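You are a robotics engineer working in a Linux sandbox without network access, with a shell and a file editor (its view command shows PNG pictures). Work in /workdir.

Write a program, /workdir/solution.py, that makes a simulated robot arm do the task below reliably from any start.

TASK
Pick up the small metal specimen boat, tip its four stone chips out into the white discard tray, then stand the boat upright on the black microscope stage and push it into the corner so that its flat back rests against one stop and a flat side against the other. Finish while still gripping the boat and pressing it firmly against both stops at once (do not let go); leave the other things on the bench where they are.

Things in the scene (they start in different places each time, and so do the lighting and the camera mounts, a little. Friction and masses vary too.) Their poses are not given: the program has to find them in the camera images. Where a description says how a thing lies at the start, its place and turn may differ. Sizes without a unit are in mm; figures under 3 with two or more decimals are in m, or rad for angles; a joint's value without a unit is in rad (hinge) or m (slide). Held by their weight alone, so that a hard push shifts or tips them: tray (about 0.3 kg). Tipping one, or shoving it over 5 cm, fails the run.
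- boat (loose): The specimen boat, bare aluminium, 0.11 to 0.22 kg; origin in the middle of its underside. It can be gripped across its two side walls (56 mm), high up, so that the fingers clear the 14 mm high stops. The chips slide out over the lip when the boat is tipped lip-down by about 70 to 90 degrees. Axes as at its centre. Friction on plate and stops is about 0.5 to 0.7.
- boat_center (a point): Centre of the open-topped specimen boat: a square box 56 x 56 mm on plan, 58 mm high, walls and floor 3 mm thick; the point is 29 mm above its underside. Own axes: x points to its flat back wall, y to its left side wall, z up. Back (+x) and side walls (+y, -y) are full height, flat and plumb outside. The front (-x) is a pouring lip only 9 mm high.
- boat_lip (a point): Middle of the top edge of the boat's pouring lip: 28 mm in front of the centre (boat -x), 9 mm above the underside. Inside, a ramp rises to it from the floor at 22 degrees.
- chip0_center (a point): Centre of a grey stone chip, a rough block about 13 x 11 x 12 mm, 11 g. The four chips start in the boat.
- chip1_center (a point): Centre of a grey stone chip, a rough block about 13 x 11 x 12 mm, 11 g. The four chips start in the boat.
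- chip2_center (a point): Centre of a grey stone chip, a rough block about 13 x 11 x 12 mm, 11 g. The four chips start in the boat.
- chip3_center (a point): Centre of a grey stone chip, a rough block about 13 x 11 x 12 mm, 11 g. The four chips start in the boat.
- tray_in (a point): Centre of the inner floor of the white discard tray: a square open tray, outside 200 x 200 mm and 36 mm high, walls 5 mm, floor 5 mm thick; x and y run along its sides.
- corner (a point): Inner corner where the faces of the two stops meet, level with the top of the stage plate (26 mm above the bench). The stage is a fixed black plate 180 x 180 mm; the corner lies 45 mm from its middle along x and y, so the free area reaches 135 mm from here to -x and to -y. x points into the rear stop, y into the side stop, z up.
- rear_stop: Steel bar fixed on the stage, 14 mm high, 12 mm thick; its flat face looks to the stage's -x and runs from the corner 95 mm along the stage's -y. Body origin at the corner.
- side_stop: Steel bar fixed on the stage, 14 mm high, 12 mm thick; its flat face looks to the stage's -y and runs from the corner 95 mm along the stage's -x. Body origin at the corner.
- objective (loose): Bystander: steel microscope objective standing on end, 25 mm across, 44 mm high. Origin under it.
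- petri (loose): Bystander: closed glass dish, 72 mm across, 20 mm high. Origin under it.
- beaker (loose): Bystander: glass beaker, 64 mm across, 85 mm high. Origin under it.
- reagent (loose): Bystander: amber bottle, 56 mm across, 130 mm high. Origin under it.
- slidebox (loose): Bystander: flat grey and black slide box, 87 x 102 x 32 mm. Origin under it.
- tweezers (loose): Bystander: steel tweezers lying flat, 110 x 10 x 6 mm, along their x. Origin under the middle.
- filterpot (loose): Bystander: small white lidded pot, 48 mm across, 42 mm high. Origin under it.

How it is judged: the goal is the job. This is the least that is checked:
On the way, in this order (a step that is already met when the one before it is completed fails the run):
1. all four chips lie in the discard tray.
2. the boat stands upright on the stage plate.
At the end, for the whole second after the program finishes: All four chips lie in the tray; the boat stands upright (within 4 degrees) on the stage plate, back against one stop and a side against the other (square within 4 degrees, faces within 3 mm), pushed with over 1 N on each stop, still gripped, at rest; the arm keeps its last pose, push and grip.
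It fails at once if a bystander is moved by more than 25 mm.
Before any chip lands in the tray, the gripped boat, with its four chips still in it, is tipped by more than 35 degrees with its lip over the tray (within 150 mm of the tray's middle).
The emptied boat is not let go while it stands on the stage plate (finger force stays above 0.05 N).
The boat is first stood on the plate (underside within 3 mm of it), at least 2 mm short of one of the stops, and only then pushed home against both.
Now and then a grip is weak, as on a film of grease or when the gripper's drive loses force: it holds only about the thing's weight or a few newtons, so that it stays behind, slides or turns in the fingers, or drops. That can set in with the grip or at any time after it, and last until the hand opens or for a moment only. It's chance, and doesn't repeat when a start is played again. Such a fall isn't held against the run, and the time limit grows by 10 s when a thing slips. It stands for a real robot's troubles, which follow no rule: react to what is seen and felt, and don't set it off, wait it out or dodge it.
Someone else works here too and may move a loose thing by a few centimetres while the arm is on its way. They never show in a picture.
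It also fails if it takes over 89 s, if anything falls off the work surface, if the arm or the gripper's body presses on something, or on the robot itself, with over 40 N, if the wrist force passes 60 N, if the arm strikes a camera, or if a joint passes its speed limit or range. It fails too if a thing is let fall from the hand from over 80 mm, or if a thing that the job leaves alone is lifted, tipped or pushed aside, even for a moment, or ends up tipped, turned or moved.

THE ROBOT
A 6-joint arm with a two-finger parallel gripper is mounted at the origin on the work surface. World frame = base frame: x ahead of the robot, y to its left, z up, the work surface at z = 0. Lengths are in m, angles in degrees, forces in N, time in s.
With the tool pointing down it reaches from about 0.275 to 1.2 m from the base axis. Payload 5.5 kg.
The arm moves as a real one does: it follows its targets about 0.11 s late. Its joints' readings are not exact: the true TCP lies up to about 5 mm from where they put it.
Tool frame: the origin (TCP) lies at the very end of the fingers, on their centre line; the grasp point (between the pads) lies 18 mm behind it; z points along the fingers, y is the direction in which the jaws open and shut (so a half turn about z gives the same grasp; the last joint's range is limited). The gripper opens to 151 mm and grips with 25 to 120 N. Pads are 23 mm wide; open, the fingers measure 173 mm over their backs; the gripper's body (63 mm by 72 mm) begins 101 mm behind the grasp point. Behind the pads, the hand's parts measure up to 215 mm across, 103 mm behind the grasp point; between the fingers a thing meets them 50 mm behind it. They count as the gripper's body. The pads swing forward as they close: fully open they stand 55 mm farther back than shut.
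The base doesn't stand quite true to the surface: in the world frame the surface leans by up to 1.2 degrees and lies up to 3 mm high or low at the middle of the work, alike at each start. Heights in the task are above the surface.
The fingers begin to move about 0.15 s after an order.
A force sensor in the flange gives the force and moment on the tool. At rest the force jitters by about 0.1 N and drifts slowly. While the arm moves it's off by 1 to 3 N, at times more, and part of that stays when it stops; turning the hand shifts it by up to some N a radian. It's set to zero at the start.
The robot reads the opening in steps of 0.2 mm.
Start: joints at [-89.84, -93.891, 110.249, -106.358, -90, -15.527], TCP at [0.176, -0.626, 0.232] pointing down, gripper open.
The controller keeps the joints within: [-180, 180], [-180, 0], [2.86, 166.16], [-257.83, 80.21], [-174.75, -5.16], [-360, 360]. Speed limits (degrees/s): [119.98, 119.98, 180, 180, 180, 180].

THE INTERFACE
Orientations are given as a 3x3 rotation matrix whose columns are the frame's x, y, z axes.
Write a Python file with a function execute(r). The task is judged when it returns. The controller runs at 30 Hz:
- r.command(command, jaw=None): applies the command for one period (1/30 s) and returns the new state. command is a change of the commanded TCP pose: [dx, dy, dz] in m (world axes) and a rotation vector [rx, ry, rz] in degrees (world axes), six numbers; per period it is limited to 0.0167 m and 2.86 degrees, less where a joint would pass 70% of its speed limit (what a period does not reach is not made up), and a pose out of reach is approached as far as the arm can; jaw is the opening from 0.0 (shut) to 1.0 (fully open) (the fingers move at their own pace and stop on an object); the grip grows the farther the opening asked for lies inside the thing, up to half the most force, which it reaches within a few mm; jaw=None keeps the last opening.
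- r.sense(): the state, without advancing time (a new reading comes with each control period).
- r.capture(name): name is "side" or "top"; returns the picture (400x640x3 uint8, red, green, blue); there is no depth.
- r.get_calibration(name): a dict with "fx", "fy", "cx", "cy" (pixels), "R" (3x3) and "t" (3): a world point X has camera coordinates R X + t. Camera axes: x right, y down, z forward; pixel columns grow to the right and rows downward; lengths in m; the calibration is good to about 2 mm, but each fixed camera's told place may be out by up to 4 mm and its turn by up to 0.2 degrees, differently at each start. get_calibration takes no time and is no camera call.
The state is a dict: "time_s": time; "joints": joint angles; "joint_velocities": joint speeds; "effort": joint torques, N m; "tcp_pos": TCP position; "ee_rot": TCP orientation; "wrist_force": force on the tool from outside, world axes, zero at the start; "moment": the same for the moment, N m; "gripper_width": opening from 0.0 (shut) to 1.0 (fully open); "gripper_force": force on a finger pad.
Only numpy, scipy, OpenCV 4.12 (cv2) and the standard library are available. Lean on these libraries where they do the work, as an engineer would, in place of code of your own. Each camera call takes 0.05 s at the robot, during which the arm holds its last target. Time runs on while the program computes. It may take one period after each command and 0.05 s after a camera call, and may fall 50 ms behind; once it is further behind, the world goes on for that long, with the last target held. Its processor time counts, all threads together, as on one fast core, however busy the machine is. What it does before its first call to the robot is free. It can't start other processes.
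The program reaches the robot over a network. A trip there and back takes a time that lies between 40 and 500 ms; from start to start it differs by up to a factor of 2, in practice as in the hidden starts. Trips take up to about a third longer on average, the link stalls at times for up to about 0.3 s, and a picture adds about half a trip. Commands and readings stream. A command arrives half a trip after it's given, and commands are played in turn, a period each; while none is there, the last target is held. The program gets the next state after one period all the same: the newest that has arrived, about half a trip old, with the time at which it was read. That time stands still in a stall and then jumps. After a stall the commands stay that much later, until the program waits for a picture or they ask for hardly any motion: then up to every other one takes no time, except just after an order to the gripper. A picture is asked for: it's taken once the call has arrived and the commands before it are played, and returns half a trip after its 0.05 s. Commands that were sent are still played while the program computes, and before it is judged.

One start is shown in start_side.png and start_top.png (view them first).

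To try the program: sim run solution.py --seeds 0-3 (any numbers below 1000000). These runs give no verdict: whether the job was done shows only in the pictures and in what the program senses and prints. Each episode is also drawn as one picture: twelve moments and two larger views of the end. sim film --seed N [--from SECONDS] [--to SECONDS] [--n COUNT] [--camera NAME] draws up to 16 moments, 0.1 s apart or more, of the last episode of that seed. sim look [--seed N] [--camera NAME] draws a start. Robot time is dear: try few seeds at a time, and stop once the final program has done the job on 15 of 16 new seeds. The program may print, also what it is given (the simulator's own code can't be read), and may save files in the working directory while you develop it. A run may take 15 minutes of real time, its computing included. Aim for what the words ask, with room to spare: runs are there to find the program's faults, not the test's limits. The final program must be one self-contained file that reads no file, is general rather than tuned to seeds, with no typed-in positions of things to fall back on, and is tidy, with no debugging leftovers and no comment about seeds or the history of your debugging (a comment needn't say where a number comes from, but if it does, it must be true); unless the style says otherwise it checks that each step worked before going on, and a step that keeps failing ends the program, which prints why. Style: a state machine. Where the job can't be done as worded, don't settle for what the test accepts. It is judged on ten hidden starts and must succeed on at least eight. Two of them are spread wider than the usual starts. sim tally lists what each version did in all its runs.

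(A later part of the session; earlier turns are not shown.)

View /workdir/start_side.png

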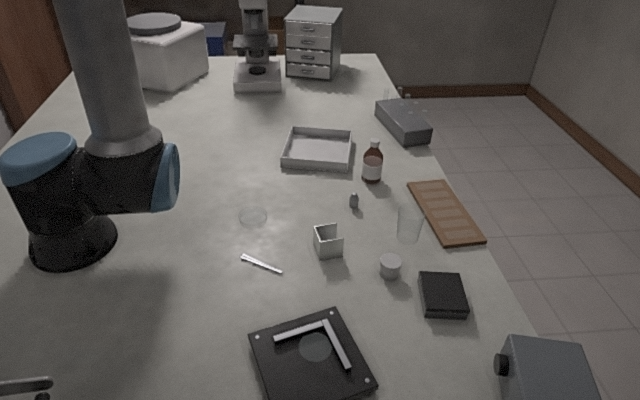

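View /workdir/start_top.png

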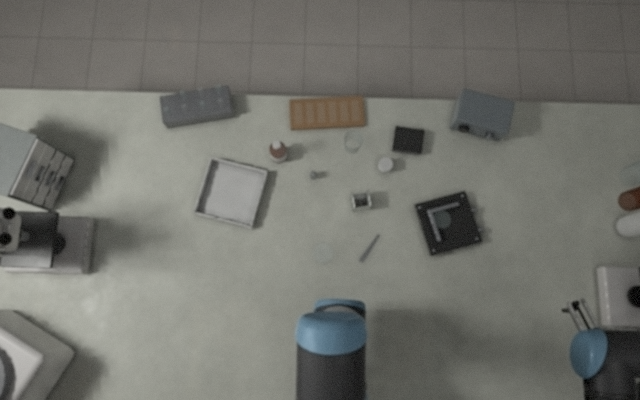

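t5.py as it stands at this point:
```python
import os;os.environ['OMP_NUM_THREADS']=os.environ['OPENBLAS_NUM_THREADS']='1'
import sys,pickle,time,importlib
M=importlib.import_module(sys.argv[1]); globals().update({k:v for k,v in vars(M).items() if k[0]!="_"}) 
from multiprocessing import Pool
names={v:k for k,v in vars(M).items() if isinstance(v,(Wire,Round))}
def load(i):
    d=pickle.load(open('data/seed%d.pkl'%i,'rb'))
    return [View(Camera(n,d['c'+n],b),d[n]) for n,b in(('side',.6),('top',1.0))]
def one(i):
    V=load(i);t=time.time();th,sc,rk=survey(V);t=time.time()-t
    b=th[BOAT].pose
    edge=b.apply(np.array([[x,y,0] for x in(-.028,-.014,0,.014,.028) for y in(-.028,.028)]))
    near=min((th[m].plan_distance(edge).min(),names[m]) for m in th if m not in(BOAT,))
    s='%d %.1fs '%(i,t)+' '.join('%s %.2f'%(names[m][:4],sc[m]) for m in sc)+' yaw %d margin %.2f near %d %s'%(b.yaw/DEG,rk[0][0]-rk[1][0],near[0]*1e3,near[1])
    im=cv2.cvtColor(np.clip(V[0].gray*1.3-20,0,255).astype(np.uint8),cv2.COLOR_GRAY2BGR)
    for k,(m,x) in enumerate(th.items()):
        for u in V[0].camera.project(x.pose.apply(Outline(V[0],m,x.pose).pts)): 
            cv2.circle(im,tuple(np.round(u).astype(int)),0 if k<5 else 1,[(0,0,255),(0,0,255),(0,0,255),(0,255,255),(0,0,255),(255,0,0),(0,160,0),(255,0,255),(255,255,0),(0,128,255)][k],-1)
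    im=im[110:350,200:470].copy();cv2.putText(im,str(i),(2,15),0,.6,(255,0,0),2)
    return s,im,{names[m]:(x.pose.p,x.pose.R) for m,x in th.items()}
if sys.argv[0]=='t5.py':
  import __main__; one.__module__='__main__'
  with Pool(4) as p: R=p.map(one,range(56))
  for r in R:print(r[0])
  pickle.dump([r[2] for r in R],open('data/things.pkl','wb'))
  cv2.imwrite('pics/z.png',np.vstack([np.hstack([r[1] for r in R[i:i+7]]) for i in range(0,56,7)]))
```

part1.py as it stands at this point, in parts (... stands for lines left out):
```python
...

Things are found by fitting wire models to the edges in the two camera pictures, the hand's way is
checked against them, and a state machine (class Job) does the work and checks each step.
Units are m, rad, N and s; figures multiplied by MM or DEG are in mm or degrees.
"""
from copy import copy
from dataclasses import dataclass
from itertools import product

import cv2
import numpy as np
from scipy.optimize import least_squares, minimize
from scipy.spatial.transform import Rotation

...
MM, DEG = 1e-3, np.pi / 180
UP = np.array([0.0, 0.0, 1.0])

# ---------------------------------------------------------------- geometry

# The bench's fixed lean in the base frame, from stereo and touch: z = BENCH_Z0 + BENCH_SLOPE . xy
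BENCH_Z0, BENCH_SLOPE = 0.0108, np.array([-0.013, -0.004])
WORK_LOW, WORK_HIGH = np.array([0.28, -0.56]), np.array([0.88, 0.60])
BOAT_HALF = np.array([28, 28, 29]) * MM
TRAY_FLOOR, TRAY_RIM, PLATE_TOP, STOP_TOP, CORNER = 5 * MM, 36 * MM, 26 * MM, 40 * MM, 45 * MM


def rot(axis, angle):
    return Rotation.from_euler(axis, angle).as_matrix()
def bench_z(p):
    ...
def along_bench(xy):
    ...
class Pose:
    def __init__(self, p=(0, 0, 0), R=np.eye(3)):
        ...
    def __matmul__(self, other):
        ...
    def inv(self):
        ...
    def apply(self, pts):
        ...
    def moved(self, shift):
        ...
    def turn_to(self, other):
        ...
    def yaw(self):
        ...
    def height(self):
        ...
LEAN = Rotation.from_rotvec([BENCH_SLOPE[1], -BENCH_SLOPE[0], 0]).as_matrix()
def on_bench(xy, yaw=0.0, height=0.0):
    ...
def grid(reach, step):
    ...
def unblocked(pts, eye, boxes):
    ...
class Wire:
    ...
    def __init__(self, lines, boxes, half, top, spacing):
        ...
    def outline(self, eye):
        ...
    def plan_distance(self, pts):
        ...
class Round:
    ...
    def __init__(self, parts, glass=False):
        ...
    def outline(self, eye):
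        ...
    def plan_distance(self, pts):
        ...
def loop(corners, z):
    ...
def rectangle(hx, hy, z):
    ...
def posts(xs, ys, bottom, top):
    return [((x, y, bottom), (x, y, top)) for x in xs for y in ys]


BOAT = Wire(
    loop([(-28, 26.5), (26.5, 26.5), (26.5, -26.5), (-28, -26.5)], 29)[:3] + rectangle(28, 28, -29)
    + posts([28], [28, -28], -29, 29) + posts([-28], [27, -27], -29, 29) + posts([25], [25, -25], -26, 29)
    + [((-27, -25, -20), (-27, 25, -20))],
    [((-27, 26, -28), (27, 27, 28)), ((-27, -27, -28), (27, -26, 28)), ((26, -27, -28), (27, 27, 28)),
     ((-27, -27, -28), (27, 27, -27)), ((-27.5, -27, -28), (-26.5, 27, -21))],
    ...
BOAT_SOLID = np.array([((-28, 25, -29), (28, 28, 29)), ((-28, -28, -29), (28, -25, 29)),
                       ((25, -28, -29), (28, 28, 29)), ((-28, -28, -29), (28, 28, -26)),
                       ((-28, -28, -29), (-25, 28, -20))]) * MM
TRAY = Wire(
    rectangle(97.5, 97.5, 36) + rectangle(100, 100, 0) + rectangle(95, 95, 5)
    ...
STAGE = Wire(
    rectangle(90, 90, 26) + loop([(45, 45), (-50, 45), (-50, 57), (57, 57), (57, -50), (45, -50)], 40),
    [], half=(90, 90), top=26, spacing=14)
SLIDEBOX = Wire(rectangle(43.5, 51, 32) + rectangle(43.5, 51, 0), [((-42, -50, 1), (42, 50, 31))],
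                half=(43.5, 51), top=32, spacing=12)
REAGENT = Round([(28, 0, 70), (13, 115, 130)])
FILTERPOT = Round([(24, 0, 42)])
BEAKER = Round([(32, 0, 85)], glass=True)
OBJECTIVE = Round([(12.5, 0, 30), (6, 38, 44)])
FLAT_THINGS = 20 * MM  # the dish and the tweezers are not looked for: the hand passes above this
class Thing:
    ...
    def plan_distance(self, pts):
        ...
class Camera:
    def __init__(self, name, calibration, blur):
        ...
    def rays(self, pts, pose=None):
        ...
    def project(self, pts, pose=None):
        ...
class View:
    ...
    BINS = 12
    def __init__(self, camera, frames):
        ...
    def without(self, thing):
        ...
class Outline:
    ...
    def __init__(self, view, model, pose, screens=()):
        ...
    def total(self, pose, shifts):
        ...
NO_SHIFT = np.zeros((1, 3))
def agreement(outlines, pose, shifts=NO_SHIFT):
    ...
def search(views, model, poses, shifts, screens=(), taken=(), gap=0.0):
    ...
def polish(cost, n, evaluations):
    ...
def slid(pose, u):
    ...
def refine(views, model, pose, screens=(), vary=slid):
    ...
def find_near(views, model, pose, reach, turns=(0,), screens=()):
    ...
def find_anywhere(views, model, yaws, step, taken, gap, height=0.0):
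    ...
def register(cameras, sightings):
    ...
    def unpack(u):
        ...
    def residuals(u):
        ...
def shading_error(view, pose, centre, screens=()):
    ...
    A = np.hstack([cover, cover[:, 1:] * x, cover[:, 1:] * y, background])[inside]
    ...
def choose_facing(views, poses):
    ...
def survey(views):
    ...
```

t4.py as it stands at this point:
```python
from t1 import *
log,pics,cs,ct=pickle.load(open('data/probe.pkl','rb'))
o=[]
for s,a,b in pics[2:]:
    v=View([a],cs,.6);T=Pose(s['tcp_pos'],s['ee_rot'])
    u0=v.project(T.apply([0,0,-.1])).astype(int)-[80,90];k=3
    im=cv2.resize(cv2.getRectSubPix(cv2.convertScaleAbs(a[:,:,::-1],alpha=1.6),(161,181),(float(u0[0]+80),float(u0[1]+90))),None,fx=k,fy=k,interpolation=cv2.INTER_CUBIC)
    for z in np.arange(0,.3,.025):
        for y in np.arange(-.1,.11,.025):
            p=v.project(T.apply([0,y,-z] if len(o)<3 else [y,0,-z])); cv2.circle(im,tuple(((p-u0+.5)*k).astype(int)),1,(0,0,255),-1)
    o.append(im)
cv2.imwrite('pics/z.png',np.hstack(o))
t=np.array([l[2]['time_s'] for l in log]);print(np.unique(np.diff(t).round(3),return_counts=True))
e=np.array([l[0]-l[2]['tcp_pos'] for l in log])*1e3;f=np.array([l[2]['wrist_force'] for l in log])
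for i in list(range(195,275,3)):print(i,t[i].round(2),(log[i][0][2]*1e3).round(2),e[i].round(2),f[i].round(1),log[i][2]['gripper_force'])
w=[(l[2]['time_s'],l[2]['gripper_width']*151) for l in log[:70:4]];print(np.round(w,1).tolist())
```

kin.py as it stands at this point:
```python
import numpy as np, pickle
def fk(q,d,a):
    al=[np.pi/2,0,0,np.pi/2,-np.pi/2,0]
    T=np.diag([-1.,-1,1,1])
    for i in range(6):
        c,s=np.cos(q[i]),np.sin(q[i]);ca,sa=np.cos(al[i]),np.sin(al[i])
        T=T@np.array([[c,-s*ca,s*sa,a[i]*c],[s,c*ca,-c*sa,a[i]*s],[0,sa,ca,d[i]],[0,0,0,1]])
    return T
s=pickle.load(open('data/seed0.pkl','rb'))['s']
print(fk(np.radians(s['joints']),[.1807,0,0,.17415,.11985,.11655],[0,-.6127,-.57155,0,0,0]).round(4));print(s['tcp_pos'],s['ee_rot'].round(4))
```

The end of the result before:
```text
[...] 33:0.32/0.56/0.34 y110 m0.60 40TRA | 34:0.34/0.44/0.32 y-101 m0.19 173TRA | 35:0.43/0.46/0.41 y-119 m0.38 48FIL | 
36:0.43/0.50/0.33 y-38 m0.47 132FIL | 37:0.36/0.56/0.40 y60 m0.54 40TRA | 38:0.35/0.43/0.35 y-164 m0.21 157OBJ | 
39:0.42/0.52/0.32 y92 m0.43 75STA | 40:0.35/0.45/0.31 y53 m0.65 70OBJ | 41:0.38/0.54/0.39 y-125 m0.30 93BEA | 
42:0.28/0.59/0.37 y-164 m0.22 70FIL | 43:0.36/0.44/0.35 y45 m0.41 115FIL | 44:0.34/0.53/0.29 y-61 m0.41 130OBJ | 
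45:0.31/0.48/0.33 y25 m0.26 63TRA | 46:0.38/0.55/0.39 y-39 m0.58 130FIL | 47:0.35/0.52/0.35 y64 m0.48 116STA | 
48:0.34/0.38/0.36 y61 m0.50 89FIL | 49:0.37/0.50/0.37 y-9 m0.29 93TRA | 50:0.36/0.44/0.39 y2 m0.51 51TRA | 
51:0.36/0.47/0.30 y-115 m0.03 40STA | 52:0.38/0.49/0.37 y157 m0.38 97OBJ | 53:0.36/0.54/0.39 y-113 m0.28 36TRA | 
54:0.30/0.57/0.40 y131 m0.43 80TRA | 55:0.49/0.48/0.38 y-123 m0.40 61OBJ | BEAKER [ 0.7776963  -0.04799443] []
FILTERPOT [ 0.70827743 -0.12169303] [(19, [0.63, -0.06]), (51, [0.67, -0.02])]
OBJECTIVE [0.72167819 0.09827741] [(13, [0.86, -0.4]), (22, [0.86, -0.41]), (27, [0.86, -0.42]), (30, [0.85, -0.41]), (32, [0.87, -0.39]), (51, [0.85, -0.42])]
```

```bash
cd /workdir; sed -i 's/np.array(\[0.28, -0.56\]), np.array(\[0.88, 0.60\])/np.array([0.23, -0.58]), np.array([0.83, 0.62])/' part1.py
for m in "(12.5, 0, 44)" "(12, 0, 36), (6, 40, 44)" ; do sed -i "s/^OBJECTIVE = .*/OBJECTIVE = Round([$m])/" part1.py; python3 t5.py part1 | awk '{s+=$18}END{print s/NR}'; python3 - <<'E'
import pickle,numpy as np
T=pickle.load(open('data/things.pkl','rb'))
for n in('BEAKER','FILTERPOT','OBJECTIVE'):
    P=np.array([t[n][0][:2] for t in T]);m=np.median(P,0);print(n,m,[(i,P[i].round(2).tolist()) for i in range(56) if np.linalg.norm(P[i]-m)>.08])
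E
done
cat > t6.py <<'E'
import sys;sys.argv=['x','part1']
from t5 import *
V=load(51);th,sc,rk=survey(V);o=[]
for tot,s,p in rk:
    print(tot,s,p.p,p.yaw/DEG,shading_error(V[0],p,rk[0][2].p),shading_error(V[1],p,rk[0][2].p))
    c=V[0].camera.project(rk[0][2].p).round()
    im=cv2.cvtColor(cv2.resize(cv2.getRectSubPix(np.uint8(V[0].gray),(51,51),tuple(c)),None,fx=8,fy=8,interpolation=cv2.INTER_CUBIC),cv2.COLOR_GRAY2BGR)
    for u in V[0].camera.project(p.apply(Outline(V[0],BOAT,p).pts)): cv2.circle(im,tuple(((u-c+25.5)*8).astype(int)),2,(0,0,255),-1)
    o.append(im)
cv2.imwrite('pics/z.png',np.hstack(o))
E
python3 t6.py
```

View /workdir/pics/z.png

```text
0.385536
BEAKER [ 0.77768991 -0.04807678] []
FILTERPOT [ 0.70844276 -0.12158824] [(19, [0.63, -0.06]), (51, [0.67, -0.02])]
OBJECTIVE [0.71562186 0.09774432] [(13, [0.47, 0.13]), (30, [0.35, -0.35]), (32, [0.4, -0.13])]
0.332143
BEAKER [ 0.77768991 -0.04807678] []
FILTERPOT [ 0.70844276 -0.12158824] [(19, [0.63, -0.06]), (51, [0.67, -0.02])]
OBJECTIVE [0.7147196  0.09898199] []
6.8550062187387315 0.5925788283348083 [ 0.50849048 -0.04019287  0.0333504 ] -116.33632746285222 -2.847674748098655 -3.1308569194453315
6.824090092107893 0.5212347507476807 [ 0.51054325 -0.03308978  0.0332953 ] 61.89026073608839 -3.0795192297240463 -3.1236346039916083
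6.564137073897055 0.5225335359573364 [ 0.51102516 -0.03878417  0.03331181] 150.5276957473469 -2.7984542072468512 -3.0868037526144665
6.4339075862976145 0.5020461082458496 [ 0.51151504 -0.04097723  0.03331421] -27.742907143000053 -2.793604731074672 -3.1466527697009057
```

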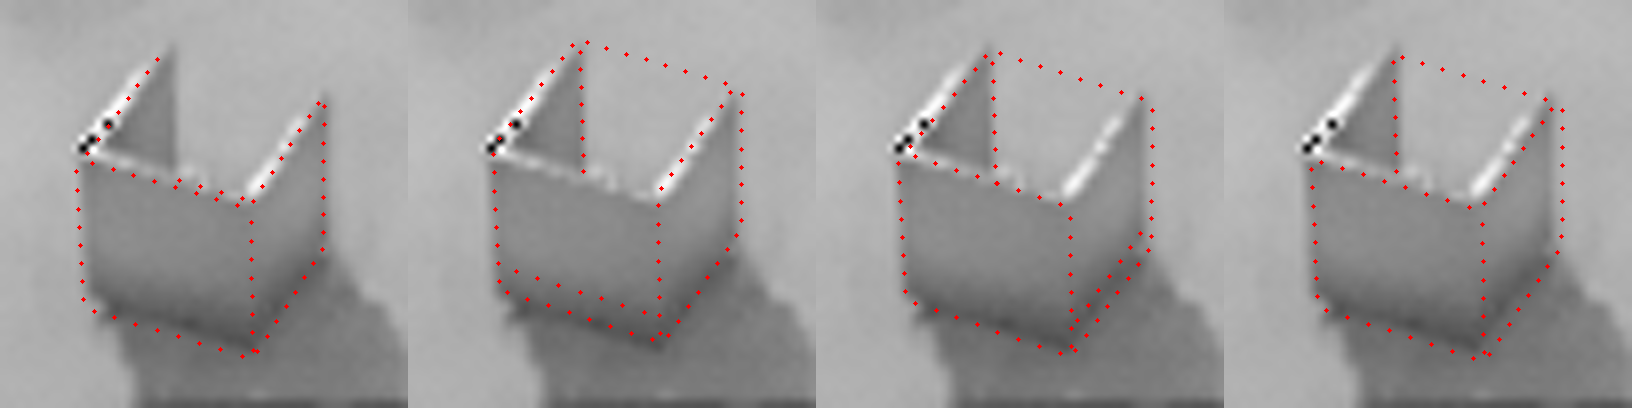

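```bash
cd /workdir; python3 - <<'E'
t=open('part1.py').read()
t=t.replace("posts([-28], [27, -27], -29, 29)","posts([-28], [26.5, -26.5], -29, 29)")
t=t.replace("""[((-27, 26, -28), (27, 27, 28)), ((-27, -27, -28), (27, -26, 28)), ((26, -27, -28), (27, 27, 28)),
     ((-27, -27, -28), (27, 27, -27)), ((-27.5, -27, -28), (-26.5, 27, -21))],""","""[((-26, 26.4, -28), (27, 26.6, 28)), ((-26, -26.6, -28), (27, -26.4, 28)),
     ((26.4, -27, -28), (26.6, 27, 28)), ((-27, -27, -28), (27, 27, -27)), ((-27, -26, -28), (-26, 26, -21))],""")
open('part1.py','w').write(t)
E
python3 t5.py part1 | awk '{printf "%s:%s y%s m%s | ",$1,$12,$20,$22; if(NR%6==0)print ""}'
cat > part2.py <<'E'


# ---------------------------------------------------------------- the arm and the hand

D1, A2, A3, D4, D5, D6, TOOL = 0.1807, 0.6127, 0.57155, 0.17415, 0.11985, 0.11655, 0.2825
JOINT_LOW = np.array([-170, -170, 15, -245, -157, -345]) * DEG
JOINT_HIGH = np.array([170, -10, 158, 68, -23, 345]) * DEG
JOINT_SPEED = np.array([70, 70, 105, 105, 105, 105]) * DEG
PERIOD = 1 / 30
MAX_OPENING, BOAT_WIDTH, SQUEEZE = 151 * MM, 56 * MM, 10 * MM


def arm_joints(p, R):
    """Joint angles for TCP poses (elbow and wrist up, as at the start), and the two wrist centres."""
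    x, y, z = R[..., 0], R[..., 1], R[..., 2]
    wrist2 = p - (TOOL + D6) * z
    radius = np.maximum(np.hypot(wrist2[:, 0], wrist2[:, 1]), D4)
    q1 = np.arctan2(wrist2[:, 1], wrist2[:, 0]) - np.arcsin(D4 / radius)
    out, across = np.c_[np.cos(q1), np.sin(q1), 0 * q1], np.c_[-np.sin(q1), np.cos(q1), 0 * q1]
    axis5 = np.cross(z, across)
    axis5 /= np.linalg.norm(axis5, axis=1, keepdims=True) + 1e-12
    wrist1 = wrist2 - D5 * axis5
    reach, rise = (wrist1 * out).sum(1), wrist1[:, 2] - D1
    q3 = np.arccos(np.clip((reach ** 2 + rise ** 2 - A2 ** 2 - A3 ** 2) / (2 * A2 * A3), -1, 1))
    q2 = -np.arctan2(rise, reach) - np.arctan2(A3 * np.sin(q3), A2 + A3 * np.cos(q3))
    q4 = np.arctan2(axis5[:, 2], (axis5 * out).sum(1)) * -1 - np.pi / 2 - q2 - q3
    q5 = -np.arccos((z * across).sum(1))
    q6 = np.unwrap(np.arctan2(-(x * across).sum(1), -(y * across).sum(1)))
    return np.c_[q1, q2, q3, q4, q5, q6], wrist1, wrist2


def pad_retreat(opening):
    """How far the finger ends stand behind the TCP: they swing on 80 mm links."""
    return 0.08 - np.sqrt(0.08 ** 2 - (opening / 2) ** 2)


def hand_boxes(opening):
    """Pads, knuckles, links and body as boxes in the tool frame."""
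    w, end = opening / 2 / MM, -pad_retreat(opening) / MM
    boxes = [((-32, -43, -285), (32, 43, -119))]
    for s in (1, -1):
        for half_x, inner, outer, back, front in ((12, w, w + 11, end - 38, end),
                                                  (22, w, w + 33, end - 72, end - 38),
                                                  (22, w / 2, w + 22, -125, end - 72)):
            boxes.append(((-half_x, min(s * inner, s * outer), back), (half_x, max(s * inner, s * outer), front)))
    return np.array(boxes) * MM


@lru_cache
def hand_points(opening):
    boxes = hand_boxes(opening)
    counts = [(3, 3, 5)] + [(3, 2, 3)] * (len(boxes) - 1)
    return np.array([p for (low, high), n in zip(boxes, counts) for p in product(*map(np.linspace, low, high, n))])


BOAT_POINTS = np.array(list(product((-1, -0.5, 0, 0.5, 1), (-1, -0.5, 0, 0.5, 1), (-1, 1)))) * BOAT_HALF
PAD_CENTRE = Pose([0, 0, -18 * MM - pad_retreat(BOAT_WIDTH)])
STOPS = [(Wire([], [], half, 40, 1), Pose(np.r_[centre, 0] * MM))
         for centre, half in (((51, 3.5), (6, 53.5)), ((3.5, 51), (53.5, 6)))]


def make_grip(lean, flip, pad=(4 * MM, 0, 15 * MM)):
    """The TCP in the boat's frame: pads at `pad` on the side walls, the hand leaning over the back wall."""
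    return Pose(pad, rot("y", lean) @ rot("x", np.pi) @ rot("z", flip * np.pi)) @ PAD_CENTRE.inv()


def distance_to_things(things, pts):
    """Distance from each point to the nearest of the things."""
    nearest = np.full(pts.shape[:-1], np.inf)
    solids = [t for t in things if t.model is not BOAT]
    solids += [Thing(m, t.pose @ p) for t in things if t.model is STAGE for m, p in STOPS]
    for thing in solids:
        local = thing.pose.inv().apply(pts)
        plan, above = thing.model.plan_distance(local), local[..., 2] - thing.model.top
        if thing.model is TRAY:
            plan = np.abs(plan + 2.5 * MM) - 2.5 * MM
        d = np.hypot(np.maximum(plan, 0), np.maximum(above, 0)) + np.minimum(np.maximum(plan, above), 0)
        nearest = np.minimum(nearest, d)
    return nearest


class Path:
    """A way through poses of the boat (held, or as if held) and, through `grip`, of the TCP."""

    def __init__(self, poses, grip, q6, steps=7):
        """`q6` is the last joint at the start: a turn goes the long way round if its range demands it."""
        self.poses, self.grip, self.q6 = poses, grip, q6
        self.turns = np.array([a.turn_to(b) for a, b in zip(poses, poses[1:])])
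        self.u = np.linspace(0, len(self.turns), steps * len(self.turns) + 1)
        self.solve()
        if np.abs(self.q[:, 5]).max() > JOINT_HIGH[5]:
            largest = np.linalg.norm(self.turns, axis=1).argmax()
            self.turns[largest] *= 1 - 2 * np.pi / max(np.linalg.norm(self.turns[largest]), 1e-6)
            self.solve()

    def solve(self):
        self.boat, self.tcp = self.at(self.u)
        self.q, self.wrist1, self.wrist2 = arm_joints(*self.tcp)
        self.q[:, 5] += 2 * np.pi * np.round((self.q6 - self.q[0, 5]) / (2 * np.pi))

    def at(self, u):
        """(positions, rotations) of the boat and of the TCP; u counts the legs."""
        leg = np.minimum(u.astype(int), len(self.turns) - 1)
        share = (u - leg)[:, None]
        ps, Rs = np.array([x.p for x in self.poses]), np.array([x.R for x in self.poses])
        p = ps[leg] + share * (ps[leg + 1] - ps[leg])
        R = Rotation.from_rotvec(share * self.turns[leg]).as_matrix() @ Rs[leg]
        return (p, R), (p + R @ self.grip.p, R @ self.grip.R)

    def durations(self, speed, turn_rate):
        """Least time for each interval of u."""
        R = self.tcp[1]
        angle = np.arccos(np.clip(((R[1:] * R[:-1]).sum((1, 2)) - 1) / 2, -1, 1))
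        return np.max([np.linalg.norm(np.diff(self.tcp[0], axis=0), axis=1) / speed, angle / turn_rate,
                       (np.abs(np.diff(self.q, axis=0)) / JOINT_SPEED).max(1)], axis=0) + 1e-6

    def clearance(self, things, opening, with_boat=False):
        """Least distance of the hand and wrist (and boat) from things; negative if a joint leaves its range."""
        if (self.q < JOINT_LOW).any() or (self.q > JOINT_HIGH).any():
            return -1.0
        frames = [(self.tcp, hand_points(opening))] + [(self.boat, BOAT_POINTS)] * with_boat
        pts = np.concatenate([p[:, None] + local @ R.transpose(0, 2, 1) for (p, R), local in frames], axis=1)
        flange = self.tcp[0] - TOOL * self.tcp[1][..., 2]
        joints = np.stack([self.wrist1, self.wrist2, flange, (flange + self.wrist2) / 2])
        return min(distance_to_things(things, pts).min(), distance_to_things(things, joints).min() - 0.08,
                   (joints[..., 2] - bench_z(joints)).min() - 0.11,
                   np.hypot(joints[..., 0], joints[..., 1]).min() - 0.27)

    def strain(self):
        """A cost for slow ways and for bending the wrist far."""
        return self.durations(0.3, 70 * DEG).sum() + 4 * max(0, np.abs(self.q[:, 4] + np.pi / 2).max() - 45 * DEG)


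class Trouble(Exception):
    """A step did not work."""


class Slipped(Trouble):
    """The boat is no longer firmly in the fingers."""


class Arm:
    """Keeps the commanded pose, plays paths and watches the force and the grip."""

    def __init__(self, robot):
        self.robot, self.state = robot, robot.sense()
        self.target, self.opening = self.tcp, MAX_OPENING
        self.holding, self.fresh = False, True

    @property
    def tcp(self):
        return Pose(self.state["tcp_pos"], self.state["ee_rot"])

    @property
    def force(self):
        return np.array(self.state["wrist_force"])

    @property
    def width(self):
        return self.state["gripper_width"] * MAX_OPENING

    @property
    def q6(self):
        return self.state["joints"][5] * DEG

    def grip_is_firm(self):
        return abs(self.width - BOAT_WIDTH) < 2.5 * MM and self.state["gripper_force"] > 15

    def step(self, target=None):
        target = target or self.target
        change = np.r_[target.p - self.target.p, self.target.turn_to(target) / DEG]
        before = self.state["time_s"]
        self.state = self.robot.command(change.tolist(), self.opening / MAX_OPENING)
        self.target, self.fresh = target, self.state["time_s"] > before
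        if self.holding and not self.grip_is_firm():
            self.holding = False
            raise Slipped(f"finger force {self.state['gripper_force']:.1f} N at width {self.width / MM:.1f} mm")

    def mean_force(self, readings):
        forces = []
        while len(forces) < readings:
            self.step()
            forces += [self.force] * self.fresh
        return np.mean(forces, axis=0)

    def settle(self):
        for _ in range(45):
            self.step()
            off = np.linalg.norm(self.tcp.p - self.target.p), np.linalg.norm(self.tcp.turn_to(self.target))
            if off[0] < 0.4 * MM and off[1] < 0.1 * DEG:
                return
        self.target = self.tcp
        raise Trouble(f"the arm stays {off[0] / MM:.1f} mm and {off[1] / DEG:.1f} degrees off its target")

    def path(self, goals, grip, steps=7):
        return Path([self.target @ grip.inv(), *goals], grip, self.q6, steps)

    def follow(self, path, speed=0.35, turn_rate=75 * DEG, ramp=0.45, force_limit=20):
        """Play a path, its speed and corners smoothed over `ramp` seconds; back off from a knock."""
        times = np.r_[0, np.cumsum(path.durations(speed, turn_rate))]
        window = np.hanning(round(ramp / PERIOD) + 2)[1:-1]
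        ticks = np.arange(1 - len(window), times[-1] / PERIOD + len(window)) * PERIOD
        u = np.convolve(np.interp(ticks, times, path.u), window / window.sum(), "valid")
        quiet, trail = self.force, [self.target]
        for p, R in zip(*path.at(u)[1]):
            self.step(Pose(p, R))
            trail.append(self.target)
            if np.linalg.norm(self.force - quiet) > force_limit:
                for pose in trail[:-16:-1]:
                    self.step(pose)
                raise Trouble("the hand ran into something")
        self.settle()

    def move(self, goals, grip, **how):
        self.follow(self.path(goals, grip), **how)

    def set_jaws(self, opening):
        """Open or close, and wait until the fingers are there or press on something."""
        self.holding, self.opening, widths = False, opening, []
        for _ in range(60):
            self.step()
            widths += [self.width] * self.fresh
            stopped = len(widths) > 10 and np.ptp(widths[-5:]) < 0.3 * MM and self.state["gripper_force"] > 1
            if stopped or abs(self.width - opening) < MM:
                return

    def feel(self, direction, reach, force, speed=3 * MM):
        """Creep along `direction` until pushed back by `force`; True if that happened within `reach`.

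        Contacts are very stiff, so the target is never let get more than LEASH ahead of the arm.
        """
        zero, start = self.mean_force(5), self.target
        while (self.target.p - start.p) @ direction < reach:
            lead = (self.target.p - self.tcp.p) @ direction
            self.step(self.target.moved(direction * np.clip(LEASH - lead, 0, speed * PERIOD)))
            if (zero - self.force) @ direction > force:
                self.step(self.target.moved(direction * ((self.tcp.p - self.target.p) @ direction)))
                return True
        return False


LEASH = 0.7 * MM
E
cat > part3.py <<'E'


# ---------------------------------------------------------------- the job

HOVER = 50 * MM            # of the open hand above its grip
SHORT_OF_STOPS = 14 * MM   # where the boat is first stood
POUR_ANGLES = np.array([0, 15, 30, 45, 60, 75, 90, 100]) * DEG
POUR_GAP = 20 * MM         # between the tipped boat and the tray's floor
PUSH = np.array([10.0, 10.0, -3.0])  # on the rear stop, the side stop and the plate


def lowest(pose):
    """How far the boat's lowest corner lies below its centre."""
    return BOAT_HALF @ np.abs(pose.R.T @ LEAN[:, 2])


def pour_poses(tray, yaw):
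    """The boat tipping lip-down, its lip staying near the tray's middle and low over the floor."""
    poses = []
    for angle in POUR_ANGLES:
        tipped = Pose(R=rot("y", -angle))
        lip = tipped.apply([-28 * MM, 0, -20 * MM])
        height = TRAY_FLOOR + POUR_GAP + BOAT_HALF @ np.abs(tipped.R[2])
        poses.append(on_bench(tray.p, yaw) @ tipped.moved([12 * MM - lip[0], 0, height]))
    return poses


def stage_pose(stage, back_to_side_stop, short):
    at = CORNER - BOAT_HALF[0] - short
    return stage @ Pose([at, at, PLATE_TOP + BOAT_HALF[2]], rot("z", back_to_side_stop * np.pi / 2))


def raised(pose, height):
    return pose.moved(UP * max(0, height + lowest(pose) - pose.height))


def penalty(clearance, enough):
    return 1e3 if clearance < 2 * MM else 20 * max(0, 1 - clearance / enough) ** 2


class Job:
    """The state machine: each state is a method that does one step, checks it and returns the next."""

    def __init__(self, robot):
        self.robot, self.arm = robot, Arm(robot)
        self.cameras = [Camera(name, robot.get_calibration(name), blur) for name, blur in (("side", 0.6), ("top", 1.0))]
        self.things, self.poured = {}, False

    def run(self):
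        state = self.survey
        while state:
            self.say(state.__name__)
            state = state()

    def say(self, text):
        print(f"{self.arm.state['time_s']:5.1f} s  {text}")

    def look(self, cameras=None, frames=1):
        return [View(c, [self.robot.capture(c.name) for _ in range(frames)]) for c in cameras or self.cameras]

    def clearance(self, path, opening=BOAT_WIDTH, with_boat=False):
        return path.clearance(list(self.things.values()), opening, with_boat)

    def screens(self):
        return [(self.arm.tcp, hand_boxes(self.arm.width))]

    def plan_carry(self, start, goal, grip, q6):
        """The lowest way that clears everything: a boat that slips then has least far to fall."""
        for height in (52, 64, 100, 150):
            path = Path([raised(start, height * MM), raised(goal, height * MM)], grip, q6, steps=24)
            room = self.clearance(path, with_boat=True)
            if room > 14 * MM:
                break
        return path.strain() + height / 50 + penalty(room, 14 * MM), path

    def plan_pour(self, start, grip, q6):
        options = []
        for yaw in np.arange(0, 360, 20) * DEG:
            poses = pour_poses(self.things[TRAY].pose, yaw)
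            path = Path(poses, grip, 0, steps=1)
            turns = Rotation.from_matrix([poses[0].R @ start.R.T, poses[0].R @ self.things[STAGE].pose.R.T]).magnitude()
            options.append((penalty(self.clearance(path), 30 * MM) + path.strain() + 0.6 * turns.sum(), poses))
        return min(options, key=lambda o: o[0])

    def plan_stand(self, start, grip):
        options = []
        for facing in (0, 1):
            poses = [stage_pose(self.things[STAGE].pose, facing, short) for short in (SHORT_OF_STOPS, 0)]
            path = Path([poses[0].moved(UP * 40 * MM)] + poses, grip, 0, steps=2)
            others = [t for t in self.things.values() if t.model is not STAGE]
            turn = np.linalg.norm(start.turn_to(poses[0]))
            options.append((penalty(path.clearance(others, BOAT_WIDTH), 25 * MM) + path.strain() + 0.6 * turn, poses[0]))
        return min(options, key=lambda o: o[0])

    def plan_grip(self, boat, leans):
        options = []
        for lean in leans:
            later = 0
            if len(leans) > 1:
                later = self.plan_stand(boat, make_grip(lean, 0))[0]
                later += 0 if self.poured else self.plan_pour(boat, make_grip(lean, 0), 0)[0]
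            for spare, aside, x in product((20, 14, 10, 7), (0, 8, -8), (4, -5, 12)):
                opening = BOAT_WIDTH + 2 * (spare + abs(aside)) * MM
                grip = make_grip(lean, 0, (x * MM, aside * MM, 15 * MM))
                room = self.clearance(Path([boat.moved(UP * HOVER), boat], grip, 0, steps=2), opening)
                cost = later + penalty(room, 18 * MM) + penalty(spare * MM, 18 * MM) + abs(aside) / 8 + abs(x - 4) / 8
                options.append((cost, lean, (x * MM, aside * MM, 15 * MM), opening, room, spare))
                if cost == later:
                    break
        cost, lean, pad, opening, room, spare = min(options, key=lambda o: o[0])
        self.say(f"lean {lean/DEG:.0f} pad {np.array(pad)/MM} opening {opening/MM:.0f} room {room/MM:.0f} spare {spare} cost {cost:.1f}")
        self.lean, self.pad, self.opening = lean, pad, opening
        self.grip = min((make_grip(lean, flip, pad) for flip in (0, 1)),
                        key=lambda g: np.linalg.norm(self.arm.target.turn_to(boat @ g)))

    def survey(self):
        self.things, scores, ranked = survey(self.look(frames=2))
        self.plan_grip(self.things[BOAT].pose, np.array([35, 25, 12]) * DEG)
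        return self.approach

    def approach(self):
        boat = self.things[BOAT].pose
        self.arm.opening = self.opening
        self.arm.move([boat.moved(UP * 0.16), boat.moved(UP * HOVER)], self.grip)
        return self.aim

    def aim(self):
        thing = self.things[BOAT]
        score, pose = find_near(self.look(self.cameras[:1], 2), BOAT, thing.pose, 70 * MM, np.arange(-40, 41, 5) * DEG, self.screens())
        self.say(f"score {score:.2f} moved {((pose.p - thing.pose.p) / MM).round(1)} {thing.pose.turn_to(pose)[2] / DEG:.1f}")
        if np.linalg.norm(pose.p - thing.pose.p) > 5 * MM:
            thing.pose = pose
            self.plan_grip(pose, [self.lean])
            self.arm.opening = self.opening
            self.arm.move([pose.moved(UP * HOVER)], self.grip)
            return self.aim
        return self.grasp

    def grasp(self):
        boat = self.things[BOAT].pose
        self.arm.move([boat], self.grip, speed=0.06)
        f0 = self.arm.force
        self.arm.set_jaws(BOAT_WIDTH - SQUEEZE)
        self.say(f"width {self.arm.width / MM:.1f} force {self.arm.state['gripper_force']:.1f} {(self.arm.force - f0).round(1)}")
        self.grip.p[1] = 0
        self.bias = np.zeros(3)
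        score, pose = find_near(self.look(self.cameras[:1]), BOAT, self.arm.tcp @ self.grip.inv(), 12 * MM, screens=self.screens())
        self.bias = pose.p - (self.arm.tcp @ self.grip.inv()).p
        self.say(f"bias {(self.bias / MM).round(1)} in boat {(self.bias @ pose.R / MM).round(1)} score {score:.2f}")
        self.arm.move([(self.arm.target @ self.grip.inv()).moved(UP * 15 * MM)], self.grip, speed=0.06)
        self.say(f"weight {(self.arm.mean_force(4) - f0).round(1)}")
        self.inspect()
        return self.carry_to_tray

    def inspect(self):
        views = self.look(self.cameras[:1])
        due = (self.arm.tcp @ self.grip.inv()).moved(self.bias)
        eye = views[0].camera.pose
        shifts = grid(20 * MM, 1.5 * MM) @ eye.R[:, :2].T
        score, pose = search(views, BOAT, [due @ Pose(R=rot("y", a)) for a in np.arange(-30, 31, 3) * DEG], shifts, self.screens())
        score, pose = refine(views, BOAT, pose, self.screens(), lambda p, u: (p @ Pose(R=rot("y", u[2] * 1.5 * DEG))).moved(eye.R[:, :2] @ u[:2] * MM))
        self.say(f"inspect score {score:.2f} seen {Outline(views[0], BOAT, pose, self.screens()).share:.2f} shift {((pose.p - due.p) @ eye.R[:, :2] / MM).round(1)} pitch {due.turn_to(pose) @ due.R[:, 1] / DEG:.1f} grip {self.arm.state['gripper_force']:.1f}")

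    def carry(self, goal):
        start = self.arm.target @ self.grip.inv()
        cost, path = self.plan_carry(start, goal, self.grip, self.arm.q6)
        self.arm.move(path.poses[:1], self.grip, speed=0.15)
        self.arm.follow(path, speed=0.25, ramp=0.6)

    def carry_to_tray(self):
        cost, self.pour_way = self.plan_pour(self.things[BOAT].pose, self.grip, self.arm.q6)
        self.say(f"pour cost {cost:.1f} yaw {self.pour_way[0].yaw / DEG:.0f}")
        self.carry(self.pour_way[0])
        self.inspect()
        return self.pour

    def pour(self):
        way = self.pour_way
        self.arm.move(way[:1], self.grip, speed=0.1)
        self.arm.move(way[1:], self.grip, turn_rate=40 * DEG)
        self.arm.mean_force(10)
        self.inspect()
        self.arm.move([raised(p, 45 * MM) for p in way[::-1]], self.grip)
        self.poured = True
        return self.carry_to_stage

    def carry_to_stage(self):
        cost, self.spot = self.plan_stand(self.arm.target @ self.grip.inv(), self.grip)
        self.carry(self.spot)
        self.arm.move([self.spot.moved(UP * 7 * MM)], self.grip, speed=0.1)
        self.look()
        self.inspect()
        return self.stand

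    def stand(self):
        self.zero = self.arm.mean_force(6)
        if not self.arm.feel(-UP, 16 * MM, 2):
            raise Trouble("no plate")
        self.say(f"plate at {(((self.arm.tcp @ self.grip.inv()).p - self.spot.p) / MM).round(1)}")
        return self.push

    def push(self):
        arm, axes = self.arm, self.things[STAGE].pose.R
        touching, steady = np.array([False, False, True]), 0
        for _ in range(30 * 14):
            push = (self.zero - arm.force) @ axes
            lead = (arm.target.p - arm.tcp.p) @ axes
            met = ~touching & (push > 5)
            touching |= met
            goal = PUSH if touching.all() else np.array([3.0, 3.0, -1.5])
            step = np.where(touching, np.clip(goal - push, -12, 12) * 0.002 * MM * arm.fresh, np.clip(LEASH - lead, 0, 0.1 * MM))
            step[met] = -lead[met]
            arm.step(arm.target.moved(axes @ step))
            steady = steady + 1 if touching.all() and np.abs(push - PUSH).max() < 1.5 else 0
            if steady > 15:
                break
        self.say(f"push {push.round(1)} at {(stage_pose(self.things[STAGE].pose, 0, 0).inv().apply((arm.tcp @ self.grip.inv()).p) / MM).round(1)}")
        self.inspect()
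        self.say(f"after {((self.zero - arm.mean_force(30)) @ axes).round(1)}")
        self.say(f"after {((self.zero - arm.mean_force(5)) @ axes).round(1)}")


def execute(r):
    Job(r).run()
E
sed -i 's/^from itertools/from functools import lru_cache\nfrom itertools/' part1.py
cat > harness.py <<'E'


import pickle as _pk, traceback as _tb
_execute = execute
class _Rec:
    def __init__(s, r): s.r=r; s.log=[]; s.pics=[]
    def command(s,c,jaw=None):
        st=s.r.command(c,jaw); s.log.append((c,jaw,st)); return st
    def sense(s): return s.r.sense()
    def capture(s,n):
        im=s.r.capture(n); s.pics.append((n,im,s.r.sense(),len(s.log))); return im
    def get_calibration(s,n): return s.r.get_calibration(n)
def execute(r):
    rec=_Rec(r); key='%.5f'%abs(r.get_calibration('side')['t'][0]); print('KEY',key)
    try: _execute(rec)
    finally:
        _pk.dump(dict(log=rec.log,pics=rec.pics,cside=r.get_calibration('side'),ctop=r.get_calibration('top')),open('/workdir/runs/k%s.pkl'%key,'wb'))
E
mkdir -p runs; cat > go.sh <<'E'
#!/bin/bash
cd /workdir; cat part1.py part2.py part3.py > solution.py; cat solution.py ${2:-harness.py} > dev.py
sim run dev.py --seeds $1 > last.log; cat last.log >> all.log; cat last.log
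python3 - <<'P'
import re,os
for b in re.split(r'(?m)^(?=seed \d+:)',open('last.log').read()):
    m=re.match(r'seed (\d+):',b);k=re.search(r'KEY (\S+)',b)
    if m and k and os.path.exists('runs/k%s.pkl'%k[1]): os.replace('runs/k%s.pkl'%k[1],'runs/seed%s.pkl'%m[1])
P
E
chmod +x go.sh; cat part1.py part2.py part3.py > solution.py
cat > t7.py <<'E'
import os;os.environ['OPENBLAS_NUM_THREADS']='1'
import pickle,time,solution as S
from solution import *
log=pickle.load(open('data/probe.pkl','rb'))[0][::300]
print((arm_joints(np.array([l[2]['tcp_pos'] for l in log]),np.array([l[2]['ee_rot'] for l in log]))[0]/DEG-np.array([l[2]['joints'] for l in log])).round(1))
T=pickle.load(open('data/things.pkl','rb'));d=pickle.load(open('data/seed0.pkl','rb'))
class Rb:
    def sense(s):return d['s']
    def get_calibration(s,n):return d['c'+n]
for i,t in enumerate(T):
    j=Job(Rb());j.things={getattr(S,n):Thing(getattr(S,n),Pose(*v)) for n,v in t.items()};b=j.things[BOAT].pose
    t0=time.time();j.plan_grip(b,np.array([35,25,12])*DEG);t1=time.time()
    c,w=j.plan_pour(b,j.grip,0);p=Path(w,j.grip,0,1)
    print('    ',i,'%.2fs pour %.1f yaw %d room %d'%(t1-t0,c,w[0].yaw/DEG,j.clearance(p)/MM),(p.q[-1]/DEG).round(),j.things[TRAY].pose.p[:2].round(2),'stand %.1f'%j.plan_stand(b,j.grip)[0])
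E
python3 t7.py | paste - - | cut -c1-220
```

```text
0:0.52 y32 m0.52 | 1:0.61 y-83 m0.39 | 2:0.53 y-45 m0.42 | 3:0.55 y164 m0.42 | 4:0.51 y109 m0.41 | 5:0.55 y-50 m0.49 | 
6:0.59 y30 m0.58 | 7:0.52 y-52 m0.31 | 8:0.54 y84 m0.33 | 9:0.51 y-155 m0.24 | 10:0.51 y-67 m0.38 | 11:0.70 y0 m0.41 | 
12:0.53 y128 m0.45 | 13:0.48 y-123 m0.45 | 14:0.50 y-151 m0.46 | 15:0.58 y-71 m0.33 | 16:0.55 y-137 m0.39 | 17:0.62 y3 m0.28 | 
18:0.57 y71 m0.27 | 19:0.57 y-172 m0.49 | 20:0.52 y-119 m0.26 | 21:0.53 y-74 m0.39 | 22:0.55 y125 m0.38 | 23:0.54 y-159 m0.36 | 
24:0.49 y41 m0.43 | 25:0.54 y-92 m0.20 | 26:0.55 y-28 m0.30 | 27:0.59 y20 m0.61 | 28:0.54 y-155 m0.35 | 29:0.50 y150 m0.48 | 
30:0.64 y-12 m0.25 | 31:0.56 y70 m0.52 | 32:0.57 y-158 m0.54 | 33:0.43 y110 m0.60 | 34:0.45 y-102 m0.18 | 35:0.54 y-120 m0.35 | 
36:0.52 y-38 m0.45 | 37:0.48 y60 m0.51 | 38:0.53 y-164 m0.22 | 39:0.57 y92 m0.42 | 40:0.55 y54 m0.70 | 41:0.42 y-128 m0.23 | 
42:0.51 y-164 m0.25 | 43:0.52 y46 m0.46 | 44:0.48 y-56 m0.43 | 45:0.53 y25 m0.39 | 46:0.48 y-38 m0.59 | 47:0.53 y64 m0.48 | 
48:0.52 y62 m0.50 | 49:0.63 y-10 m0.36 | 50:0.56 y2 m0.53 | 51:0.50 y-116 m0.03 | 52:0.52 y157 m0.41 | 53:0.47 y-116 m0.30 | 
54:0.46 y132 m0.44 | 55:0.57 y-124 m0.39 | [[-0.  -0.   0.   0.  -0.  -0. ]	 [-0.  -0.1  0.   0.  -0.  -0. ]
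 [-0.  -0.   0.  -0.  -0.  -0. ]	 [-0.  -0.   0.   0.  -0.  -0. ]
 [-0.  -0.1  0.   0.1 -0.  -0. ]	 [-0.  -0.1  0.   0.1  0.  -0. ]
 [-0.  -0.1  0.   0.1 -0.  -0. ]]	  0.0 s  lean 35 pad [ 4.  0. 15.] opening 96 room 15 spare 20 cost 4.9
     0 0.11s pour 3.9 yaw 99 room 26 [ -18.  -84.  141. -102.  -37.   39.] [0.42 0.38] stand 0.3	  0.0 s  lean 35 pad [ 4.  0. 15.] opening 84 room 17 spare 14 cost 4.9
     1 0.17s pour 2.9 yaw -80 room 25 [  44.  -54.   94.  -80. -139.  147.] [0.58 0.36] stand 1.0	  0.0 s  lean 35 pad [ 4.  0. 15.] opening 96 room 41 spare 20 cost 3.7
     2 0.08s pour 3.0 yaw -80 room 27 [  47.  -67.  115.  -86. -136.  150.] [0.41 0.26] stand 0.8	  0.0 s  lean 35 pad [ 4.  0. 15.] opening 96 room 19 spare 20 cost 4.2
     3 0.11s pour 3.3 yaw 79 room 26 [-63. -59. 100. -72. -57.  18.] [ 0.58 -0.28] stand 0.9	  0.0 s  lean 35 pad [ 4.  0. 15.] opening 96 room 91 spare 20 cost 2.9
     4 0.08s pour 2.7 yaw 79 room 26 [-63. -58.  99. -71. -57.  19.] [ 0.59 -0.28] stand 0.2	  0.0 s  lean 35 pad [ 4.  0. 15.] opening 96 room 19 spare 20 cost 4.7
     5 0.08s pour 3.8 yaw 79 room 26 [ -64.  -53.   90.  -67.  -58. -162.] [ 0.61 -0.36] stand 0.9	  0.0 s  lean 35 pad [ 4.  0. 15.] opening 96 room 30 spare 20 cost 4.8
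     6 0.08s pour 4.4 yaw 99 room 23 [-19. -68. 119. -95. -38.  38.] [0.63 0.31] stand 0.4	  0.0 s  lean 35 pad [ 4.  0. 15.] opening 96 room 80 spare 20 cost 4.7
     7 0.08s pour 3.8 yaw -19 room 26 [  63.  -68.  143. -178. -154.   75.] [0.41 0.39] stand 0.9	  0.0 s  lean 35 pad [ 4.  0. 15.] opening 96 room 94 spare 20 cost 3.9
     8 0.08s pour 3.7 yaw 79 room 26 [ -24.  -79.  141. -123.  -29.   59.] [0.58 0.32] stand 0.2	  0.0 s  lean 25 pad [ 4.  0. 15.] opening 96 room 33 spare 20 cost 8.8
     9 0.11s pour 7.5 yaw -160 room 16 [ -27.  -46.   85.  -59. -135.  165.] [ 0.52 -0.39] stand 1.4	  0.0 s  lean 35 pad [ 4.  0. 15.] opening 96 room 55 spare 20 cost 4.5
     10 0.08s pour 3.6 yaw -80 room 26 [ -15.  -60.  146. -217. -146.   42.] [ 0.53 -0.31] stand 0.9	  0.0 s  lean 35 pad [ 4.  0. 15.] opening 96 room 89 spare 20 cost 3.3
     11 0.08s pour 3.0 yaw 0 room 27 [ -81.  -70.  152. -189.  -27.  -71.] [ 0.6  -0.37] stand 0.3	  0.0 s  lean 35 pad [ 4.  0. 15.] opening 96 room 52 spare 20 cost 3.4
     12 0.08s pour 2.9 yaw 99 room 26 [-53. -58.  99. -68. -66.  13.] [ 0.56 -0.19] stand 0.5	  0.0 s  lean 35 pad [ 4.  0. 15.] opening 96 room 51 spare 20 cost 5.3
     13 0.08s pour 3.7 yaw -100 room 23 [  32.  -54.   93.  -73. -132.  155.] [0.58 0.25] stand 1.5	  0.0 s  lean 35 pad [12. -8. 15.] opening 112 room 8 spare 20 cost 13.4
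     14 0.16s pour 3.9 yaw -80 room 24 [  47.  -67.  114.  -84. -136.  151.] [0.41 0.27] stand 1.3	  0.0 s  lean 35 pad [ 4.  0. 15.] opening 96 room 68 spare 20 cost 3.7
     15 0.08s pour 2.7 yaw -80 room 26 [  51.  -51.   87.  -71. -133.  154.] [0.5  0.46] stand 1.0	  0.0 s  lean 35 pad [12. -8. 15.] opening 112 room 7 spare 20 cost 14.9
     16 0.16s pour 2.8 yaw -100 room 30 [  32.  -52.   89.  -71. -133.  154.] [0.62 0.25] stand 1.6	  0.0 s  lean 35 pad [ 4.  0. 15.] opening 96 room 57 spare 20 cost 4.2
     17 0.08s pour 3.9 yaw 79 room 24 [ -71.  -58.   98.  -68.  -65. -166.] [ 0.49 -0.36] stand 0.4	  0.0 s  lean 35 pad [ 4.  0. 15.] opening 96 room 78 spare 20 cost 3.2
     18 0.08s pour 2.8 yaw 79 room 25 [-65. -55.  94. -69. -59.  17.] [ 0.58 -0.34] stand 0.4	  0.0 s  lean 25 pad [ 4.  0. 15.] opening 96 room 26 spare 20 cost 9.0
     19 0.11s pour 8.0 yaw -100 room 15 [  36.  -50.   91.  -62. -132.  -14.] [0.53 0.26] stand 1.0	  0.0 s  lean 35 pad [ 4.  0. 15.] opening 96 room 36 spare 20 cost 4.2
     20 0.08s pour 2.8 yaw -100 room 26 [  32.  -59.  102.  -77. -132.  155.] [0.52 0.21] stand 1.4	  0.0 s  lean 35 pad [ 4.  0. 15.] opening 96 room 109 spare 20 cost 4.4
     21 0.08s pour 3.4 yaw -100 room 24 [  40.  -48.   81.  -64. -125.  160.] [0.55 0.38] stand 1.0	  0.0 s  lean 35 pad [ 4.  0. 15.] opening 96 room 71 spare 20 cost 4.1
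     22 0.08s pour 3.5 yaw 99 room 24 [-60. -63. 106. -70. -73.   9.] [ 0.46 -0.2 ] stand 0.6	  0.0 s  lean 35 pad [ 4.  0. 15.] opening 96 room 67 spare 20 cost 4.7
     23 0.08s pour 3.2 yaw -80 room 26 [  54.  -56.   96.  -73. -130.  156.] [0.42 0.43] stand 1.5	  0.0 s  lean 35 pad [ 4.  0. 15.] opening 96 room 51 spare 20 cost 3.7
     24 0.08s pour 3.2 yaw 79 room 26 [-65. -60. 102. -72. -59.  17.] [ 0.55 -0.29] stand 0.5	  0.0 s  lean 35 pad [ 4.  0. 15.] opening 96 room 95 spare 20 cost 4.9
     25 0.08s pour 3.9 yaw -80 room 24 [  -6.  -61.  138. -198. -151.   55.] [ 0.61 -0.25] stand 1.0	  0.0 s  lean 35 pad [ 4.  0. 15.] opening 96 room 84 spare 20 cost 3.5
     26 0.08s pour 3.1 yaw -80 room 26 [  48.  -66.  114.  -85. -136.  151.] [0.4  0.27] stand 0.4	  0.0 s  lean 35 pad [ 4.  0. 15.] opening 96 room 76 spare 20 cost 3.3
     27 0.08s pour 3.1 yaw 79 room 26 [-69. -55.  94. -67. -62.  15.] [ 0.54 -0.37] stand 0.3	  0.0 s  lean 35 pad [ 4.  0. 15.] opening 96 room 18 spare 20 cost 6.3
     28 0.11s pour 4.8 yaw -160 room 21 [ -30.  -63.  108.  -81. -135.  154.] [ 0.39 -0.36] stand 1.5	  0.0 s  lean 25 pad [ 4.  0. 15.] opening 96 room 19 spare 20 cost 8.0
     29 0.09s pour 7.2 yaw 79 room 16 [-74. -53.  96. -60. -65.   8.] [ 0.46 -0.36] stand 0.8	  0.0 s  lean 35 pad [ 4.  0. 15.] opening 96 room 22 spare 20 cost 3.3
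     30 0.08s pour 2.8 yaw 19 room 26 [ -95.  -86.  144. -107.  -35. -137.] [ 0.48 -0.32] stand 0.5	  0.0 s  lean 35 pad [ 4.  0. 15.] opening 96 room 36 spare 20 cost 3.6
     31 0.08s pour 3.4 yaw 99 room 25 [-54. -50.  84. -61. -67.  12.] [ 0.62 -0.28] stand 0.3	  0.0 s  lean 35 pad [ 4.  0. 15.] opening 96 room -1000 spare 20 cost 1005.2
     32 0.14s pour 3.6 yaw -100 room 24 [  29.  -53.   91.  -74. -135.  152.] [0.63 0.22] stand 1.5	  0.0 s  lean 35 pad [ 4.  0. 15.] opening 96 room 22 spare 20 cost 3.7
     33 0.08s pour 3.1 yaw 79 room 26 [-45. -84. 140. -95. -43.  32.] [0.51 0.16] stand 0.5	  0.0 s  lean 35 pad [ 4.  0. 15.] opening 96 room 123 spare 20 cost 5.7
     34 0.08s pour 4.2 yaw 0 room 26 [ -82.  -71.  154. -189.  -27.  -72.] [ 0.59 -0.36] stand 1.4	  0.0 s  lean 35 pad [ 4.  0. 15.] opening 96 room 17 spare 20 cost 4.8
     35 0.16s pour 3.2 yaw -100 room 26 [  38.  -57.   98.  -73. -128.  159.] [0.48 0.28] stand 1.6	  0.0 s  lean 35 pad [ 4.  0. 15.] opening 96 room 97 spare 20 cost 4.0
     36 0.08s pour 3.4 yaw 0 room 26 [ -88.  -76.  154. -173.  -26.  -85.] [ 0.56 -0.38] stand 0.6	  0.0 s  lean 35 pad [ 4.  8. 15.] opening 112 room 15 spare 20 cost 5.3
     37 0.16s pour 4.2 yaw 99 room 22 [-32. -82. 136. -89. -48.  25.] [0.44 0.25] stand 0.3	  0.0 s  lean 12 pad [ 4.  0. 15.] opening 96 room 56 spare 20 cost 1004.6
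     38 0.11s pour 1003.4 yaw 39 room -41 [-97. -58. 119. -64. -47.   3.] [ 0.41 -0.37] stand 1.2	  0.0 s  lean 35 pad [ 4.  0. 15.] opening 96 room 69 spare 20 cost 3.1
     39 0.08s pour 2.9 yaw 79 room 25 [-63. -66. 112. -77. -57.  18.] [ 0.54 -0.19] stand 0.2	  0.0 s  lean 35 pad [ 4.  0. 15.] opening 96 room 26 spare 20 cost 4.2
     40 0.08s pour 3.7 yaw 79 room 23 [-68. -56.  95. -68. -62.  16.] [ 0.54 -0.36] stand 0.5	  0.0 s  lean 35 pad [ 4.  0. 15.] opening 96 room 58 spare 20 cost 5.4
     41 0.08s pour 3.9 yaw 79 room 26 [ -62.  -58.   98.  -71.  -57. -161.] [ 0.6  -0.28] stand 1.5	  0.0 s  lean 35 pad [ 4.  0. 15.] opening 96 room 37 spare 20 cost 4.9
     42 0.08s pour 3.4 yaw -160 room 25 [ -28.  -52.   88.  -71. -133.  155.] [ 0.53 -0.4 ] stand 1.5	  0.0 s  lean 35 pad [ 4.  0. 15.] opening 96 room 65 spare 20 cost 3.8
     43 0.08s pour 3.3 yaw 99 room 26 [-52. -49.  82. -61. -65.  14.] [ 0.65 -0.27] stand 0.6	  0.0 s  lean 35 pad [ 4.  0. 15.] opening 96 room 76 spare 20 cost 4.6
     44 0.08s pour 3.9 yaw -80 room 24 [ -17.  -59.  142. -216. -144.   40.] [ 0.57 -0.33] stand 0.7	  0.0 s  lean 35 pad [ 4.  0. 15.] opening 96 room 26 spare 20 cost 3.8
     45 0.08s pour 3.2 yaw -19 room 26 [  48.  -62.  151. -216. -147. -133.] [0.48 0.28] stand 0.6	  0.0 s  lean 35 pad [ 4.  0. 15.] opening 96 room 84 spare 20 cost 4.3
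     46 0.08s pour 3.6 yaw 79 room 26 [ -65.  -55.   93.  -68.  -59. -163.] [ 0.58 -0.35] stand 0.7	  0.0 s  lean 35 pad [ 4.  0. 15.] opening 96 room 85 spare 20 cost 3.2
     47 0.08s pour 2.6 yaw 79 room 26 [-69. -62. 106. -73. -62.  15.] [ 0.5  -0.28] stand 0.6	  0.0 s  lean 35 pad [ 4.  0. 15.] opening 96 room 46 spare 20 cost 3.6
     48 0.08s pour 3.3 yaw 79 room 24 [-69. -53.  90. -65. -63.  15.] [ 0.54 -0.4 ] stand 0.3	  0.0 s  lean 35 pad [ 4.  0. 15.] opening 96 room 45 spare 20 cost 3.5
     49 0.08s pour 3.1 yaw -19 room 25 [  51.  -63.  149. -209. -149.   51.] [0.47 0.31] stand 0.4	  0.0 s  lean 35 pad [ 4.  0. 15.] opening 96 room 22 spare 20 cost 3.3
     50 0.08s pour 3.0 yaw -19 room 26 [  48.  -62.  147. -212. -147.   47.] [0.51 0.31] stand 0.3	  0.0 s  lean 35 pad [ 4.  0. 15.] opening 96 room 32 spare 20 cost 4.7
     51 0.08s pour 3.3 yaw -80 room 24 [  51.  -58.  100.  -77. -133.  153.] [0.44 0.38] stand 1.4	  0.0 s  lean 35 pad [ 4.  0. 15.] opening 96 room 36 spare 20 cost 4.4
     52 0.08s pour 3.4 yaw 99 room 26 [-29. -81. 136. -92. -45.  29.] [0.45 0.28] stand 1.0	  0.0 s  lean 35 pad [ 4.  0. 15.] opening 96 room 21 spare 20 cost 5.7
     53 0.08s pour 4.1 yaw 99 room 26 [ -60.  -62.  105.  -69.  -72. -170.] [ 0.47 -0.21] stand 1.6	  0.0 s  lean 35 pad [ 4.  0. 15.] opening 96 room 46 spare 20 cost 3.5
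     54 0.08s pour 3.0 yaw 79 room 25 [-74. -68. 115. -74. -67.  12.] [ 0.41 -0.24] stand 0.5	  0.0 s  lean 35 pad [ 4.  0. 15.] opening 96 room 43 spare 20 cost 5.7
     55 0.08s pour 4.4 yaw -100 room 25 [ -11.  -74.  148. -165. -155.   88.] [ 0.41 -0.28] stand 1.4
```

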